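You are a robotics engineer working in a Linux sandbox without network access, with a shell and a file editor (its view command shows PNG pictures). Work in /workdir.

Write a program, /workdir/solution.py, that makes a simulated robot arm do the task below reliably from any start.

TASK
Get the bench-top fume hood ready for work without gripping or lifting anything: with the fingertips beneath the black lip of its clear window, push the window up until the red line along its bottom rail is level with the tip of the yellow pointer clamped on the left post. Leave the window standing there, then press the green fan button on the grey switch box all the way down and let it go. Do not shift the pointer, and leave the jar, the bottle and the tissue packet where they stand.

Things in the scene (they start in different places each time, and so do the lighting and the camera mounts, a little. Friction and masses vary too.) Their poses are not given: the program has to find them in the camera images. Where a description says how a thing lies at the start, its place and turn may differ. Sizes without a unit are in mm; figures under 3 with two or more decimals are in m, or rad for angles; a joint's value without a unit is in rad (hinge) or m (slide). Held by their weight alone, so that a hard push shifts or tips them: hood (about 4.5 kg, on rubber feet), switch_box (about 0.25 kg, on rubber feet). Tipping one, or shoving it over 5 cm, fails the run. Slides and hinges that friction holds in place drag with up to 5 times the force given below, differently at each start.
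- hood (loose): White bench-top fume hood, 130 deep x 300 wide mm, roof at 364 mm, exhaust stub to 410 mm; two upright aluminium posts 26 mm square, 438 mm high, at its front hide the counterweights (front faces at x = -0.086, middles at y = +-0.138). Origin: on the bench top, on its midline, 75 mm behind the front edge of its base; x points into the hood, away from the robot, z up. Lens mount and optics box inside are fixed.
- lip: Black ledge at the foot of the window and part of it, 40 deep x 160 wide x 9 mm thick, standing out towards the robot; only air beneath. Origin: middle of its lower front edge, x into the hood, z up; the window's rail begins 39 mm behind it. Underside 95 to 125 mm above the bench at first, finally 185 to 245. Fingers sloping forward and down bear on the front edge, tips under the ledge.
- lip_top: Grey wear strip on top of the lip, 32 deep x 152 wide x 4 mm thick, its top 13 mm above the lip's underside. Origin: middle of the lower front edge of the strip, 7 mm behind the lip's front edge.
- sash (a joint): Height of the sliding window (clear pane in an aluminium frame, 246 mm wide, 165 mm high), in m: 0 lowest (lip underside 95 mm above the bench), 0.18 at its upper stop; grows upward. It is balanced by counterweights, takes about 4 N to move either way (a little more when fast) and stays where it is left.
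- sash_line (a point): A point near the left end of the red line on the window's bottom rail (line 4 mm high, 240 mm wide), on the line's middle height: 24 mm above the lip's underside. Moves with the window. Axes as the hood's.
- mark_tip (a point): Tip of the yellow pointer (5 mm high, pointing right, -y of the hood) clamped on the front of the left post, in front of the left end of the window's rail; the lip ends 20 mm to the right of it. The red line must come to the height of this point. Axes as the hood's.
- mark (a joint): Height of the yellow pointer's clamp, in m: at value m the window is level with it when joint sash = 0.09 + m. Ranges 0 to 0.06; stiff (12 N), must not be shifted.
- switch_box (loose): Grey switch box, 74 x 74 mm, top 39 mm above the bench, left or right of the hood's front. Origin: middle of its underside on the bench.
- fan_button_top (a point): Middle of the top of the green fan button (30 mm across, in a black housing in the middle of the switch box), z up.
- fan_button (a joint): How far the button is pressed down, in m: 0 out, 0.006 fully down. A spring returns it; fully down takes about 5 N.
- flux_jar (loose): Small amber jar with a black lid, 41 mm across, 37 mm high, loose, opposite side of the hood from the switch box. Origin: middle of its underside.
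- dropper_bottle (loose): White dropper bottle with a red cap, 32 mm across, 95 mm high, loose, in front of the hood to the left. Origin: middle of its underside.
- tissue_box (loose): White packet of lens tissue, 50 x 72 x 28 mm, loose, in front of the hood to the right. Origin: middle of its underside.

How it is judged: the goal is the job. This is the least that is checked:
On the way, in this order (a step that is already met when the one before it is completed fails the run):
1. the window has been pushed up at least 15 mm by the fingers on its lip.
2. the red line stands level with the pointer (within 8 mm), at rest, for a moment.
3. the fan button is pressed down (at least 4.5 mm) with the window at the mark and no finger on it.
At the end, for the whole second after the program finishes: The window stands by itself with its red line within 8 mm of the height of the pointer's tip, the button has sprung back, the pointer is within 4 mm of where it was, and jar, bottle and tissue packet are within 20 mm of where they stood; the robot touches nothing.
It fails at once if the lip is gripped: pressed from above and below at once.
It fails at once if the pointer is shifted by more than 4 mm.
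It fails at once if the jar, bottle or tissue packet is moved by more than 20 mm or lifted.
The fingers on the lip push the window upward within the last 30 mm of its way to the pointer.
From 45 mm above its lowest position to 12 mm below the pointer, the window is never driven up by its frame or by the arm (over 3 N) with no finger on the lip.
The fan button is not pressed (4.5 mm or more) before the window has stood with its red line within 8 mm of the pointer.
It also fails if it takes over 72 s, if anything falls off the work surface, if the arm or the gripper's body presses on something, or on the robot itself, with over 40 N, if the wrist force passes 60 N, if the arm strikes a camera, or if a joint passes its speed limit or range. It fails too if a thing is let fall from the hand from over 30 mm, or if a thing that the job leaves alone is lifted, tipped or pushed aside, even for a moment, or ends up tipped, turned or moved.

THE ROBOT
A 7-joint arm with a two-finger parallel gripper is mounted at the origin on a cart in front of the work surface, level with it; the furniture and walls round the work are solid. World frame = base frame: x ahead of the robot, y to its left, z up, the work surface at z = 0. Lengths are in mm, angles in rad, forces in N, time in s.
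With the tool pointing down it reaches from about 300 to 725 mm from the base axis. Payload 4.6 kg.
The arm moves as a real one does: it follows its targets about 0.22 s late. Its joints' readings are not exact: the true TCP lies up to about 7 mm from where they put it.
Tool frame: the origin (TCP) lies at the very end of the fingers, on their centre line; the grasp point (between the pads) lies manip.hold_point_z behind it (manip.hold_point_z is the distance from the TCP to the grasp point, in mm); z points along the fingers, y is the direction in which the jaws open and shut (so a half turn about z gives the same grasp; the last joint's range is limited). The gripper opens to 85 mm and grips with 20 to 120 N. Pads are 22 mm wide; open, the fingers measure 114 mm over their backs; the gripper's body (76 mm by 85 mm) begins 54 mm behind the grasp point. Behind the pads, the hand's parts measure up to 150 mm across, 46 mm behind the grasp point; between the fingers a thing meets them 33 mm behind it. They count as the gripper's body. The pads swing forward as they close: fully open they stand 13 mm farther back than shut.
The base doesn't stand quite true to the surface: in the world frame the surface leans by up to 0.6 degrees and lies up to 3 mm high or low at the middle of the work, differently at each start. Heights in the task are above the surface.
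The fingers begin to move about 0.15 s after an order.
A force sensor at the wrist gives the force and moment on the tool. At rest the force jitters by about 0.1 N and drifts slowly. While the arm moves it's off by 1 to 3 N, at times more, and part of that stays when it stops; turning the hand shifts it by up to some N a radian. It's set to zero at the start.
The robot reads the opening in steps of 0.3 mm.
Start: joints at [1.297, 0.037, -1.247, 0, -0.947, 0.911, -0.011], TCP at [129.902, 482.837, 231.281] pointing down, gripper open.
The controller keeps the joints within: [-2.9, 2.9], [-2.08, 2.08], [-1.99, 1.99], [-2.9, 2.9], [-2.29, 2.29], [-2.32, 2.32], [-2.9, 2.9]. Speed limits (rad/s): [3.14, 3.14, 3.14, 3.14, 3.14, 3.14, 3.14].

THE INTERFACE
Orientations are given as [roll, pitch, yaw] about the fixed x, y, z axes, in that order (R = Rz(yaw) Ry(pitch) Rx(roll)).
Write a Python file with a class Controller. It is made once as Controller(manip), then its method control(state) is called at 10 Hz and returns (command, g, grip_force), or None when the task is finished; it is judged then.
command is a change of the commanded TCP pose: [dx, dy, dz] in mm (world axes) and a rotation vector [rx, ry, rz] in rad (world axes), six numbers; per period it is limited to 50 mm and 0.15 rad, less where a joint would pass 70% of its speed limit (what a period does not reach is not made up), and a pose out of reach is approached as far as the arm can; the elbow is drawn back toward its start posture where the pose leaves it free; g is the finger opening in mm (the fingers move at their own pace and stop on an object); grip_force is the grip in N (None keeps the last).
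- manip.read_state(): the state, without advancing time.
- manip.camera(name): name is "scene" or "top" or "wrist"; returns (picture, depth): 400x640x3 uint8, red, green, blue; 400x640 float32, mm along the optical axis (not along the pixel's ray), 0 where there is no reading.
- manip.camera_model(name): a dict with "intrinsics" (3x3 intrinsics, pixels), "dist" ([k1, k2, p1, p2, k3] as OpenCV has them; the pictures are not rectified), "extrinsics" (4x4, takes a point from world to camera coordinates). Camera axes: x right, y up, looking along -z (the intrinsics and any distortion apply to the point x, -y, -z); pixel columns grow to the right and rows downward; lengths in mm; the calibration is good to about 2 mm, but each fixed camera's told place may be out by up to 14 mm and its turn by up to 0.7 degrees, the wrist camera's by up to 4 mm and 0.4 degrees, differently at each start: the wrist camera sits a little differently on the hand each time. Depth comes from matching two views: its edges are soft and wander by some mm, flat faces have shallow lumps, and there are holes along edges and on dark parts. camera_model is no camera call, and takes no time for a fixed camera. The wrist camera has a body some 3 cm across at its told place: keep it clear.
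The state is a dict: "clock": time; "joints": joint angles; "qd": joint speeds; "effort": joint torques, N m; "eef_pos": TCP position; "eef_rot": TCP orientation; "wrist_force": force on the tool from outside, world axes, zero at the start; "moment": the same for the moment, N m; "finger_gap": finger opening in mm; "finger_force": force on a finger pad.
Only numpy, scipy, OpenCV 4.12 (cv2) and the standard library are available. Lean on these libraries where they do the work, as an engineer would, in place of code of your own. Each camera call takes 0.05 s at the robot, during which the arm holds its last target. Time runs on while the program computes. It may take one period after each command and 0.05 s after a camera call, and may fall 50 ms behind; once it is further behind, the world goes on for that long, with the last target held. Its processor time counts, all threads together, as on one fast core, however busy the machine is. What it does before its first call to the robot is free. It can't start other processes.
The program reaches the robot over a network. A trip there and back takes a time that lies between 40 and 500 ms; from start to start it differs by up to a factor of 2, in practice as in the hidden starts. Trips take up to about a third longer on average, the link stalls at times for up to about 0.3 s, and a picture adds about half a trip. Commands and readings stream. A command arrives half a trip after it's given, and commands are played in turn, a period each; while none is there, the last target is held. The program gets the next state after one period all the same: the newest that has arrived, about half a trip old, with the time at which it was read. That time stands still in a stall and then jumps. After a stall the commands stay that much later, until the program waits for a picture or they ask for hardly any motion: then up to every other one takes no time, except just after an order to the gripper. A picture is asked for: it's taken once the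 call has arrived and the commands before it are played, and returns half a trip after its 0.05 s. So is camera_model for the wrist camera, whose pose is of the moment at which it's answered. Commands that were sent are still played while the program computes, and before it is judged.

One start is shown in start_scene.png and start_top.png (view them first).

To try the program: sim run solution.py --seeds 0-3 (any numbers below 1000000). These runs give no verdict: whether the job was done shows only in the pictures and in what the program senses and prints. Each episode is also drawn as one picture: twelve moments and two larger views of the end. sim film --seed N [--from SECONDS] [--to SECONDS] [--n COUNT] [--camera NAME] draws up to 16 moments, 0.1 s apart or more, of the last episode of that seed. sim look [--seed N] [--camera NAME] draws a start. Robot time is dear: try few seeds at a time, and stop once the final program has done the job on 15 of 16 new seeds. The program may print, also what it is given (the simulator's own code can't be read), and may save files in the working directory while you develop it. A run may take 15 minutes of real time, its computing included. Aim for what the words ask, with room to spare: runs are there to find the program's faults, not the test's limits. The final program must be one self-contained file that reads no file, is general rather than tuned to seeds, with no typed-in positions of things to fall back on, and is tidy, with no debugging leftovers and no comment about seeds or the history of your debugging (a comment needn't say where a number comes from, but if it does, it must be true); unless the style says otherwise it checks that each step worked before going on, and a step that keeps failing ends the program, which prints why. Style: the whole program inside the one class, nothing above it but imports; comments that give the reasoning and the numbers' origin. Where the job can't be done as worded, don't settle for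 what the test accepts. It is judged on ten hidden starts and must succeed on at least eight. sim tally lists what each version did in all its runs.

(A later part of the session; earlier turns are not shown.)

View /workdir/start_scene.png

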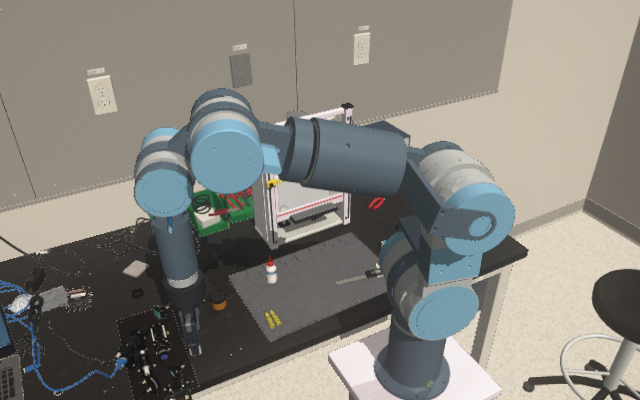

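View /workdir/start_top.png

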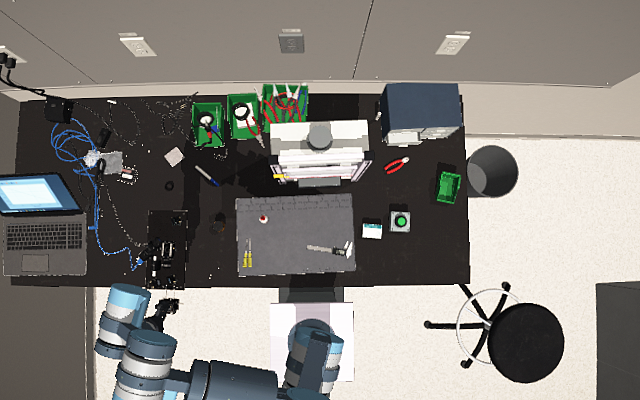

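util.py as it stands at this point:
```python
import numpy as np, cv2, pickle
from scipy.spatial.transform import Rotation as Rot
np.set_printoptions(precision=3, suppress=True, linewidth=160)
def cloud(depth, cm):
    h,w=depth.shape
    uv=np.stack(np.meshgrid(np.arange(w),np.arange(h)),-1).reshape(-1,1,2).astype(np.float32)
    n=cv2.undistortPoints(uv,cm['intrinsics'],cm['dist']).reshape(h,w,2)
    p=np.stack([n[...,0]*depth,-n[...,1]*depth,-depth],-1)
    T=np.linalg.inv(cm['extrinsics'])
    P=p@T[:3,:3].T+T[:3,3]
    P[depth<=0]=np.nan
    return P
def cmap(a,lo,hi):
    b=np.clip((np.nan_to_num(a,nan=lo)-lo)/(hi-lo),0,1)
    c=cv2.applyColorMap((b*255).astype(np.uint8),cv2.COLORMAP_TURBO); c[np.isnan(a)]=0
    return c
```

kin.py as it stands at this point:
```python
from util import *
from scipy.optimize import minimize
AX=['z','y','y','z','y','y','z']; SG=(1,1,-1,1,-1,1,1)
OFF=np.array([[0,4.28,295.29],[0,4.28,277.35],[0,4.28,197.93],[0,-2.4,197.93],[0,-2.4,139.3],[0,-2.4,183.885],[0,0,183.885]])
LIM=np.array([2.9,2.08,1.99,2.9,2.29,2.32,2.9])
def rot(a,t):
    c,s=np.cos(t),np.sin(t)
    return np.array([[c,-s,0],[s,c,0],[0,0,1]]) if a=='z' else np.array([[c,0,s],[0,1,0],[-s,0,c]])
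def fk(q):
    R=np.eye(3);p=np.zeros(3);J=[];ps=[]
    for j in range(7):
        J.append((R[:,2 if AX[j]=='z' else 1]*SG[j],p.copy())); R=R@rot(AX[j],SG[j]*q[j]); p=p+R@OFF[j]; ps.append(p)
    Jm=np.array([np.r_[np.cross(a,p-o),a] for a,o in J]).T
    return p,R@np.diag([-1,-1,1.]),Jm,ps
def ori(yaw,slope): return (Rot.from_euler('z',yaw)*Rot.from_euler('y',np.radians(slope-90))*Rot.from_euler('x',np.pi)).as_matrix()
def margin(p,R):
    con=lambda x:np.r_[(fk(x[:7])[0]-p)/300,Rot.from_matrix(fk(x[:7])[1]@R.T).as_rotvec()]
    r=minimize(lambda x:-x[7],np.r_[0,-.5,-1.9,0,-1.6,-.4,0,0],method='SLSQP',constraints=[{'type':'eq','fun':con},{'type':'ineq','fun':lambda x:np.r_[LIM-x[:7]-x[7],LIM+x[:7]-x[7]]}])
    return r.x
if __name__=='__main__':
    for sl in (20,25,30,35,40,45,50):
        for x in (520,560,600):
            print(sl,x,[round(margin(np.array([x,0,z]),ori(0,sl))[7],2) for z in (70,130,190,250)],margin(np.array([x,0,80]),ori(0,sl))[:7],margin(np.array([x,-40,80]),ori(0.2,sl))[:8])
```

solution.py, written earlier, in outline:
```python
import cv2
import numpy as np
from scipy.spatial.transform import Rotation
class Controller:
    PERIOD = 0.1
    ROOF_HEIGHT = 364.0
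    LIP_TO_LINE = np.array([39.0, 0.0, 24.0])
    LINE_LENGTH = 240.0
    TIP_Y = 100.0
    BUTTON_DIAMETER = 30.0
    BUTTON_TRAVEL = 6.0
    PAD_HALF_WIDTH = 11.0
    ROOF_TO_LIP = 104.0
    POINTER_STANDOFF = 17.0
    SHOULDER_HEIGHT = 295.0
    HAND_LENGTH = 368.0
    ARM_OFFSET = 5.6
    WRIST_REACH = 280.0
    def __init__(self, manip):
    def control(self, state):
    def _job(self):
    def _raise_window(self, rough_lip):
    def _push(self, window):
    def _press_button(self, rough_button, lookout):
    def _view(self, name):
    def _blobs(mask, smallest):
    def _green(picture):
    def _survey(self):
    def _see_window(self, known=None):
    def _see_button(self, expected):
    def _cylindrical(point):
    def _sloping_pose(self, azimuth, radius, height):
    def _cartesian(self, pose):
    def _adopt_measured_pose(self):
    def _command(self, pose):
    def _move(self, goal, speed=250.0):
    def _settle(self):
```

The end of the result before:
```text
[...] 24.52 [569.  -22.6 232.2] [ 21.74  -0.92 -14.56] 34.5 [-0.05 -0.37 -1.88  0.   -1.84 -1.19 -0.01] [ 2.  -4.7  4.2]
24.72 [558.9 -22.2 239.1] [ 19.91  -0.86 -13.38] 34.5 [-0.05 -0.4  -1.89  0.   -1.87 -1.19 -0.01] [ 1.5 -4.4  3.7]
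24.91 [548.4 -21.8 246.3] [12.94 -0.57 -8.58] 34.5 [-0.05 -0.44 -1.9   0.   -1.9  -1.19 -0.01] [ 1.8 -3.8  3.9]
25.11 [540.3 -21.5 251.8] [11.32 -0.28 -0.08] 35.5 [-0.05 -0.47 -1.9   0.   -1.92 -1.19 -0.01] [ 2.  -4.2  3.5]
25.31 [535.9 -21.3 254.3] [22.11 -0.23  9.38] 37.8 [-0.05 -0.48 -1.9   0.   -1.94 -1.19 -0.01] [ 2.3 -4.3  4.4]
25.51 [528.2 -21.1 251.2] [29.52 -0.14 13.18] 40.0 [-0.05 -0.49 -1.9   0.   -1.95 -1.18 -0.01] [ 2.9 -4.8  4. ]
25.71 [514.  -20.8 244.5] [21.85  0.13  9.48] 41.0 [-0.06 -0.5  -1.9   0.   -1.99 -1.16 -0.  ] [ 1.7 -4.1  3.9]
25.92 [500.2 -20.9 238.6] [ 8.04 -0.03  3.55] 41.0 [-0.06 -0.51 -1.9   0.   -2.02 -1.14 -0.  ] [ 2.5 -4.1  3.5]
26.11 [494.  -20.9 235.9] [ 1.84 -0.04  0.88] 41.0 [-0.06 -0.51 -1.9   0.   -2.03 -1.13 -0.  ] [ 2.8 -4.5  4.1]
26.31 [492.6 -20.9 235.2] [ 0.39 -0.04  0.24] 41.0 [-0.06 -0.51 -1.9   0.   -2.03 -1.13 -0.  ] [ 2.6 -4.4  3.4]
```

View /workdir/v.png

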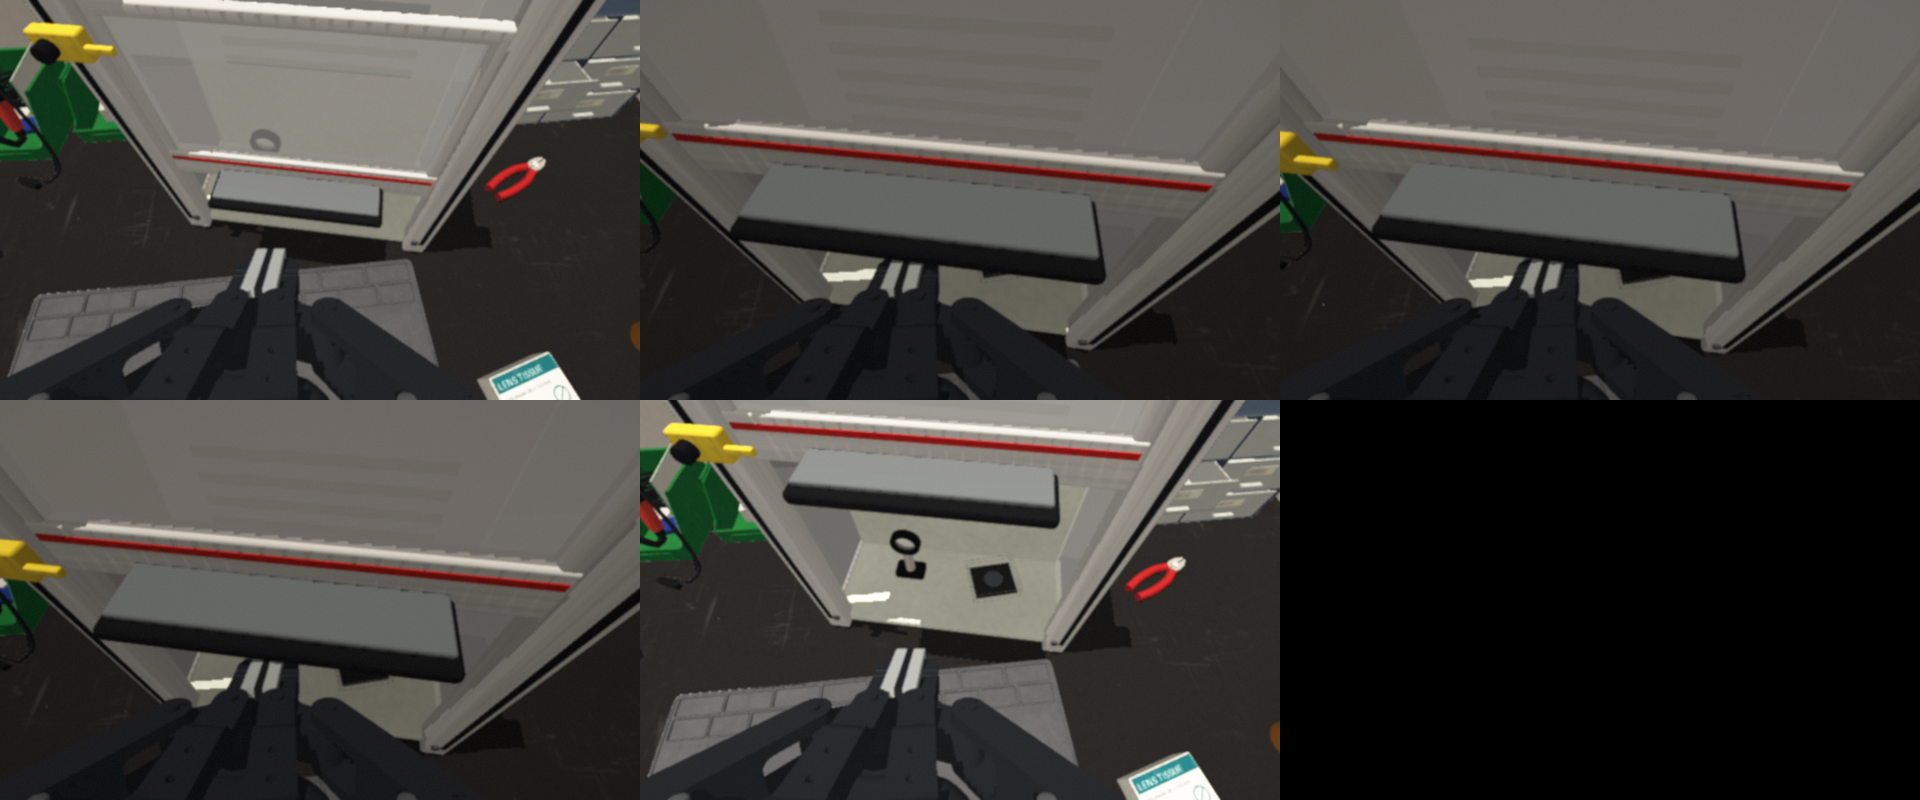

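```bash
cd /workdir; cat > tri.py <<'E'
from util import *
import sys
from solution import Controller
from scipy.optimize import least_squares
class M:
    def camera(s,n): return s.p[1],s.p[2]
    def camera_model(s,n): return s.p[3]
def meas(c,p,so):
    c.manip.p=p
    picture, points, eye, rays = c._view("wrist")
    red, green, blue = np.moveaxis(picture, 2, 0); rest=np.maximum(green,blue)
    line = points[(red > 1.5 * rest) & (red > rest + 20.0) & (points[..., 2] > 105.0)]
    if len(line)<300: return
    line=line[np.abs(line[:,2]-np.median(line[:,2]))<8]
    fit = cv2.fitLine(line.astype(np.float32), cv2.DIST_HUBER, 0, 0.01, 0.001).ravel().astype(float)
    left, middle = fit[:3] * np.sign(fit[1]), fit[3:]
    inward = np.cross(left, [0.0, 0.0, 1.0]); inward/=np.linalg.norm(inward); axes = np.column_stack([inward, left, np.cross(inward, left)])
    loc=(line-middle)@axes; ends=np.percentile(loc[np.hypot(loc[:,0],loc[:,2])<6,1],[.2,99.8]); middle=middle+left*(ends[1]-120)
    warm=np.minimum(red,green)
    b=c._blobs((warm > 1.6 * blue) & (warm > blue + 25.0) & (green > 0.55 * red), 60)
    if not b: return
    b=b[0]; d=rays[b]@axes; o=(eye-middle)@axes; out=[]
    for s in so:
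        h=o+d*((-s-o[0])/d[:,:1]); ty=h[:,1].min(); k=h[:,1]<ty+10; out.append((ty,h[k,2].mean()+(middle+100*left)[2]))
    L=(points[b]-middle)@axes
    return np.array(out), np.nanpercentile(L[k,0],[10,50,90]), np.nanmedian(L[h[:,1]>ty+25,0]),np.ptp(ends),np.ptp(h[k,2]),(middle+100*left)[2]
for f in sys.argv[1:]:
    log,pics=pickle.load(open(f,'rb')); c=Controller(M()); so=[9,11,13,15,17]
    for p in pics[1:]:
        if p[0]!='wrist': continue
        r=meas(c,p,so)
        if r: print('y',r[0][:,0].round(1),'z',r[0][:,1].round(1),'needle x',r[1].round(1),'clamp',np.round(r[2:],1))
E
python3 tri.py data/r_223311844.pkl data/p1_*
cat > a7.py <<'E'
from kin import *
import sys
log,pics=pickle.load(open(sys.argv[1],'rb'))
for l in log[::4]:
    J=fk(l['joints'])[2].copy(); J[:3]/=1000
    a=l['joints'][0]; Rz=rot('z',a).T; K=np.vstack([Rz@J[:3],Rz@J[3:]])
    print(round(l['clock'],1),l['eef_pos'].round(),round(np.degrees(l['pose'][3])),l['joints'].round(2),np.linalg.svd(J)[1][-1].round(3),np.linalg.det(K[np.ix_([1,3,5],[0,3,6])]).round(3),l['effort'].round(1))
E
python3 a7.py data/r_223311844.pkl
python3 -c "
import pickle,cv2,numpy as np
log,pics=pickle.load(open('data/r_223311844.pkl','rb'))
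cv2.imwrite('v.png',np.hstack([cv2.resize(pics[4][1][110:210,0:110,::-1],None,fx=7,fy=7,interpolation=cv2.INTER_CUBIC),cv2.resize(pics[5][1][0:100,20:130,::-1],None,fx=7,fy=7,interpolation=cv2.INTER_CUBIC)]))"
```

View /workdir/v.png

```text
y [107.3 105.5 103.7 101.9 100. ] z [267.1 268.5 270.  271.4 272.9] needle x [-18.4 -16.9 -10.6] clamp [-17.3 239.    6.9 152.1]
y [107.7 104.5 101.4  98.3  95.1] z [265.7 267.7 269.6 271.6 273.5] needle x [-17.2 -15.7  -8.4] clamp [  nan 240.7   8.5 254. ]
y [107.9 104.8 101.7  98.6  95.5] z [268.5 271.  273.5 276.  278.5] needle x [-16.4 -10.8  -6.3] clamp [-15.8 240.4  21.5 273.1]
y [107.6 104.6 101.5  98.4  95.3] z [268.4 271.  273.6 276.3 278.9] needle x [-16.3  -9.4  -5.7] clamp [-15.8 241.4  22.3 278. ]
y [106.1 104.3 102.5 100.7  98.8] z [268.2 269.6 271.1 272.6 274. ] needle x [-16.1 -14.6  -9. ] clamp [-15.2 238.7   7.  278.7]
y [407.5 406.4 405.2 404.1 403. ] z [2233.9 2220.1 2206.2 2183.8 2170. ] needle x [-290.  -285.8 -283.9] clamp [-319.9   95.5  379.4  153.3]
y [106.  104.3 102.6 100.9  99.2] z [263.2 265.8 268.5 271.  273.7] needle x [-18.6 -15.8  -9.9] clamp [-17.1 238.4   9.4 151.8]
y [105.9 104.2 102.5 100.8  99.1] z [263.1 265.2 267.4 269.5 271.6] needle x [-18.2 -15.7  -8. ] clamp [-16.8 240.5   8.4 149.7]
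y [105.6 104.2 102.7 101.3  99.8] z [267.2 268.7 270.3 271.8 273.3] needle x [-18.3 -16.8 -10.8] clamp [-16.8 239.8   7.3 152.4]
0.0 [130. 483. 231.] 90 [ 1.3   0.04 -1.25  0.   -0.95  0.91 -0.01] 0.179 -0.48 [ -0.1 -56.3  52.6  -2.4   5.2   0.1   0. ]
0.6 [137. 481. 232.] 85 [ 1.28  0.03 -1.26  0.   -0.95  0.9  -0.  ] 0.18 -0.476 [ -6.6 -59.8  43.   -2.8   2.8  -1.8   0.2]
1.0 [197. 459. 232.] 78 [ 1.15 -0.08 -1.36  0.   -0.97  0.81 -0.  ] 0.186 -0.446 [ -4.3 -51.5  43.5  -3.    3.3  -1.9   0.2]
1.4 [279. 413. 233.] 71 [ 0.96 -0.23 -1.51  0.   -0.99  0.67 -0.  ] 0.193 -0.396 [ -3.5 -41.3  44.1  -3.    3.8  -2.2   0.2]
1.8 [351. 352. 233.] 64 [ 0.78 -0.39 -1.66  0.   -1.01  0.54 -0.  ] 0.198 -0.34 [ -3.6 -32.4  44.3  -3.1   4.1  -2.7   0.2]
2.2 [411. 278. 234.] 57 [ 0.58 -0.55 -1.81  0.   -1.03  0.41  0.  ] 0.168 -0.28 [ -3.6 -23.6  44.6  -3.2   4.4  -3.1   0.2]
2.6 [457. 192. 234.] 50 [ 0.39 -0.71 -1.94  0.   -1.09  0.24  0.  ] 0.129 -0.219 [ -3.8 -11.5  46.2  -3.5   0.6  -4.7   0.3]
3.0 [484. 101. 234.] 43 [ 0.19 -0.76 -1.98  0.   -1.34 -0.12  0.  ] 0.09 -0.155 [-3.7 -9.  44.  -4.   2.3 -4.8  0.2]
3.4 [493.  15. 235.] 41 [ 0.02 -0.73 -1.99 -0.   -1.64 -0.57  0.  ] 0.057 -0.098 [-1.3 -3.4 43.1 -4.1  4.8 -3.2  0.2]
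3.8 [492. -19. 236.] 41 [-0.05 -0.69 -1.99 -0.   -1.77 -0.78  0.  ] 0.045 -0.077 [-2.5 -5.  42.8 -4.4  2.2 -3.5  0.2]
4.2 [492. -21. 235.] 41 [-0.05 -0.69 -1.99 -0.   -1.77 -0.79  0.  ] 0.044 -0.076 [-3.2 -4.4 43.8 -4.4  1.2 -4.   0.2]
4.9 [495. -21. 230.] 41 [-0.05 -0.66 -1.99 -0.   -1.79 -0.83  0.  ] 0.044 -0.075 [-1.5  4.1 45.5 -4.4 -0.5 -5.7  0.3]
5.3 [521. -22. 178.] 41 [-0.05 -0.43 -1.99 -0.   -1.85 -1.12  0.  ] 0.036 -0.061 [  3.1 -17.9  49.8  -4.6   1.7  -3.3   0.2]
5.7 [548. -22. 123.] 40 [-0.05 -0.22 -1.98 -0.   -1.81 -1.3   0.  ] 0.019 -0.03 [  3.3 -34.8  49.5  -4.5   0.6  -3.6   0.2]
6.1 [553. -22. 116.] 40 [-0.05 -0.19 -1.98 -0.   -1.8  -1.31  0.  ] 0.015 -0.024 [  2.9 -28.   47.6  -4.5   1.5  -4.1   0.2]
6.5 [553. -22. 116.] 39 [-0.05 -0.19 -1.98 -0.   -1.8  -1.31  0.01] 0.014 -0.023 [  2.9 -26.   47.1  -4.5   1.5  -4.4   0.2]
6.9 [561. -22. 111.] 36 [-0.05 -0.15 -1.98  0.   -1.79 -1.38 -0.01] 0.004 -0.006 [ -1.2 -28.   39.3   2.    1.8  -4.4   0.3]
7.3 [575. -23. 101.] 35 [-0.05 -0.07 -1.98  0.   -1.78 -1.48 -0.01] 0.017 0.028 [  2.8 -33.3  37.5  -4.3   1.3  -4.2   0.2]
7.7 [586. -23.  93.] 34 [-0.05 -0.02 -1.98  0.   -1.75 -1.54 -0.  ] 0.034 0.054 [  3.  -37.   36.8  -4.3   0.5  -4.1   0.2]
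8.1 [588. -23.  92.] 34 [-0.05 -0.01 -1.98  0.   -1.75 -1.55 -0.  ] 0.037 0.057 [  2.9 -35.3  36.4  -4.3   0.9  -4.3   0.2]
8.5 [588. -23.  93.] 34 [-0.05 -0.01 -1.98  0.   -1.75 -1.55 -0.  ] 0.037 0.057 [  2.8 -45.4  43.8  -4.1  -3.3  -2.4   0.2]
8.9 [588. -23.  98.] 34 [-0.05 -0.02 -1.98  0.   -1.76 -1.55 -0.  ] 0.033 0.052 [  2.  -44.6  44.8  -3.5  -2.8  -1.4   0. ]
9.3 [588. -23. 104.] 34 [-0.05 -0.03 -1.97  0.   -1.77 -1.54 -0.  ] 0.03 0.047 [  0.6 -44.2  45.1  -2.   -2.7  -1.4  -0.2]
9.7 [587. -23. 109.] 34 [-0.05 -0.04 -1.97  0.   -1.78 -1.54 -0.  ] 0.027 0.043 [ -1.5 -46.1  48.   -0.5  -1.5  -2.7  -0.2]
10.1 [587. -23. 112.] 34 [-0.05 -0.05 -1.96  0.   -1.79 -1.53 -0.  ] 0.025 0.04 [ -2.9 -47.2  49.   -0.4  -1.6  -2.9  -0.3]
10.5 [587. -23. 122.] 34 [-0.05 -0.07 -1.95  0.   -1.81 -1.52 -0.  ] 0.02 0.032 [ -3.  -45.7  48.7  -0.4  -1.8  -2.6  -0.3]
10.9 [587. -23. 136.] 34 [-0.05 -0.09 -1.94  0.01 -1.84 -1.51 -0.01] 0.012 0.02 [ -3.3 -44.6  49.   -0.5  -1.9  -2.5  -0.2]
11.3 [586. -23. 150.] 34 [-0.06 -0.11 -1.92  0.01 -1.86 -1.5  -0.02] 0.005 0.009 [ -4.3 -43.   49.8   1.4  -2.2  -2.7  -0.3]
11.7 [585. -23. 164.] 34 [-0.09 -0.07 -1.87  0.1  -2.   -1.63 -0.11] 0.002 0.002 [ -1.9 -31.7  49.3  -1.6  -6.2  -7.1  -0.2]
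12.1 [584. -23. 176.] 34 [-0.09  0.04 -1.8   0.09 -2.23 -1.89 -0.1 ] 0.003 -0.004 [  1.  -47.5  47.3  -4.7   2.2  -3.8   0.3]
12.5 [584. -23. 191.] 34 [-0.06 -0.01 -1.78  0.02 -2.21 -1.81 -0.02] 0.01 -0.017 [  0.7 -49.7  49.3  -4.1   1.4  -3.    0.2]
12.9 [584. -23. 204.] 34 [-0.05 -0.07 -1.78  0.01 -2.15 -1.69 -0.01] 0.018 -0.029 [  1.6 -46.2  48.8  -5.1   1.6  -2.6   0.2]
13.3 [584. -23. 210.] 34 [-0.05 -0.12 -1.79  0.01 -2.09 -1.59 -0.01] 0.021 -0.035 [  1.7 -43.6  41.8  -5.    1.7  -2.6   0.2]
13.7 [583. -23. 210.] 34 [-0.05 -0.16 -1.81  0.01 -2.03 -1.5  -0.01] 0.022 -0.037 [  2.1 -41.4  41.6  -4.9   1.7  -2.2   0.2]
14.1 [583. -23. 210.] 34 [-0.05 -0.18 -1.82  0.01 -1.99 -1.45 -0.01] 0.022 -0.038 [  2.6 -39.8  41.5  -4.8   1.7  -2.    0.2]
14.5 [583. -23. 210.] 34 [-0.05 -0.2  -1.83  0.01 -1.96 -1.42 -0.01] 0.023 -0.038 [  2.6 -38.9  41.4  -4.7   1.9  -1.8   0.2]
14.9 [583. -23. 210.] 34 [-0.05 -0.21 -1.83  0.01 -1.95 -1.4  -0.01] 0.023 -0.039 [  2.7 -38.3  41.4  -4.6   2.   -1.7   0.2]
15.3 [583. -23. 210.] 34 [-0.05 -0.21 -1.84  0.01 -1.94 -1.39 -0.01] 0.023 -0.039 [  2.9 -37.9  41.3  -4.6   2.1  -1.7   0.2]
16.1 [583. -23. 210.] 34 [-0.05 -0.22 -1.84  0.01 -1.93 -1.38 -0.01] 0.023 -0.039 [  2.8 -38.1  42.   -4.7   2.2  -1.7   0.2]
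16.4 [583. -23. 211.] 34 [-0.05 -0.22 -1.84  0.01 -1.93 -1.37 -0.01] 0.024 -0.041 [  2.8 -40.   52.2  -4.6   2.6  -2.6   0.2]
16.9 [583. -23. 217.] 34 [-0.05 -0.23 -1.83  0.01 -1.92 -1.35 -0.01] 0.027 -0.045 [  3.1 -39.3  52.6  -4.4   3.7  -2.8   0.2]
17.3 [583. -23. 223.] 34 [-0.05 -0.25 -1.82  0.01 -1.92 -1.32 -0.01] 0.029 -0.049 [  3.3 -38.5  52.8  -4.3   3.9  -2.8   0.2]
17.7 [583. -23. 228.] 34 [-0.05 -0.26 -1.82  0.   -1.9  -1.29 -0.01] 0.031 -0.053 [  3.4 -37.4  51.6  -4.2   3.8  -2.6   0.2]
18.1 [583. -23. 230.] 34 [-0.05 -0.28 -1.83  0.   -1.88 -1.26 -0.01] 0.032 -0.054 [  3.5 -36.3  44.2  -4.1   4.   -2.6   0.2]
18.5 [583. -23. 230.] 34 [-0.05 -0.29 -1.83  0.   -1.87 -1.24 -0.01] 0.032 -0.055 [  3.4 -35.   43.2  -4.2   3.5  -2.1   0.2]
18.9 [583. -23. 230.] 34 [-0.05 -0.29 -1.84  0.   -1.86 -1.23 -0.01] 0.032 -0.055 [  3.3 -34.2  42.5  -4.4   3.3  -1.8   0.2]
19.3 [583. -23. 230.] 34 [-0.05 -0.3  -1.84  0.   -1.85 -1.22 -0.01] 0.032 -0.055 [  3.2 -33.8  42.3  -4.5   3.2  -1.6   0.2]
19.7 [583. -23. 230.] 34 [-0.05 -0.3  -1.84  0.   -1.85 -1.21 -0.01] 0.032 -0.055 [  3.1 -33.6  42.2  -4.2   3.2  -1.6   0.2]
20.1 [583. -23. 230.] 34 [-0.05 -0.3  -1.84  0.   -1.85 -1.21 -0.01] 0.032 -0.055 [  2.9 -33.5  42.2  -4.1   3.2  -1.5   0.2]
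20.8 [582. -23. 230.] 34 [-0.05 -0.3  -1.84  0.   -1.84 -1.21 -0.01] 0.032 -0.056 [  2.9 -33.5  48.2  -3.9   2.6  -1.4   0.3]
21.2 [582. -23. 233.] 34 [-0.05 -0.31 -1.84  0.   -1.84 -1.2  -0.01] 0.034 -0.058 [  3.5 -35.5  52.8  -4.5   0.9  -2.5   0.2]
21.6 [582. -23. 235.] 34 [-0.05 -0.31 -1.83  0.   -1.84 -1.19 -0.01] 0.034 -0.059 [  2.8 -35.2  47.7  -4.5   5.   -3.    0.2]
22.0 [582. -23. 235.] 34 [-0.05 -0.32 -1.84  0.   -1.83 -1.18 -0.01] 0.034 -0.059 [  2.6 -34.3  44.9  -4.5   5.1  -2.9   0.2]
22.4 [582. -23. 235.] 34 [-0.05 -0.32 -1.84  0.   -1.83 -1.17 -0.01] 0.034 -0.059 [  2.4 -33.4  44.1  -4.6   4.7  -2.4   0.2]
22.8 [582. -23. 235.] 34 [-0.05 -0.32 -1.84  0.   -1.82 -1.17 -0.01] 0.034 -0.059 [  2.2 -33.1  43.7  -4.6   4.5  -2.2   0.2]
23.5 [582. -23. 234.] 34 [-0.05 -0.33 -1.84  0.   -1.82 -1.17 -0.01] 0.034 -0.059 [  1.6 -32.4  41.6  -4.1   3.2  -4.4   0.2]
23.9 [578. -23. 229.] 34 [-0.05 -0.33 -1.86  0.   -1.82 -1.18 -0.01] 0.032 -0.054 [ -1.1 -31.6  42.4  -2.2   3.1  -4.3  -0.1]
24.3 [575. -23. 228.] 34 [-0.05 -0.34 -1.87  0.   -1.83 -1.19 -0.01] 0.03 -0.052 [ -3.2 -33.4  42.3  -0.7  -1.2  -4.3  -0.2]
24.7 [559. -22. 239.] 34 [-0.05 -0.4  -1.89  0.   -1.87 -1.19 -0.01] 0.03 -0.052 [ -3.3 -28.6  42.   -0.6  -0.9  -4.3  -0.2]
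25.1 [540. -21. 252.] 35 [-0.05 -0.47 -1.9   0.   -1.92 -1.19 -0.01] 0.03 -0.052 [ -3.3 -21.8  41.6  -0.7   0.2  -4.3  -0.1]
25.5 [528. -21. 251.] 40 [-0.05 -0.49 -1.9   0.   -1.95 -1.18 -0.01] 0.033 -0.056 [ -3.3 -23.2  47.1  -2.4  -1.8  -1.1   0.3]
25.9 [500. -21. 239.] 41 [-0.06 -0.51 -1.9   0.   -2.02 -1.14 -0.  ] 0.041 -0.071 [ -3.2 -20.   49.1  -4.3  -0.1  -1.4   0.2]
26.3 [493. -21. 235.] 41 [-0.06 -0.51 -1.9   0.   -2.03 -1.13 -0.  ] 0.044 -0.074 [ -3.2 -20.3  49.1  -4.5  -1.   -1.2   0.2]
numpy/lib/_nanfunctions_impl.py:1214: RuntimeWarning: Mean of empty slice
  return np.nanmean(a, axis, out=out, keepdims=keepdims)
```

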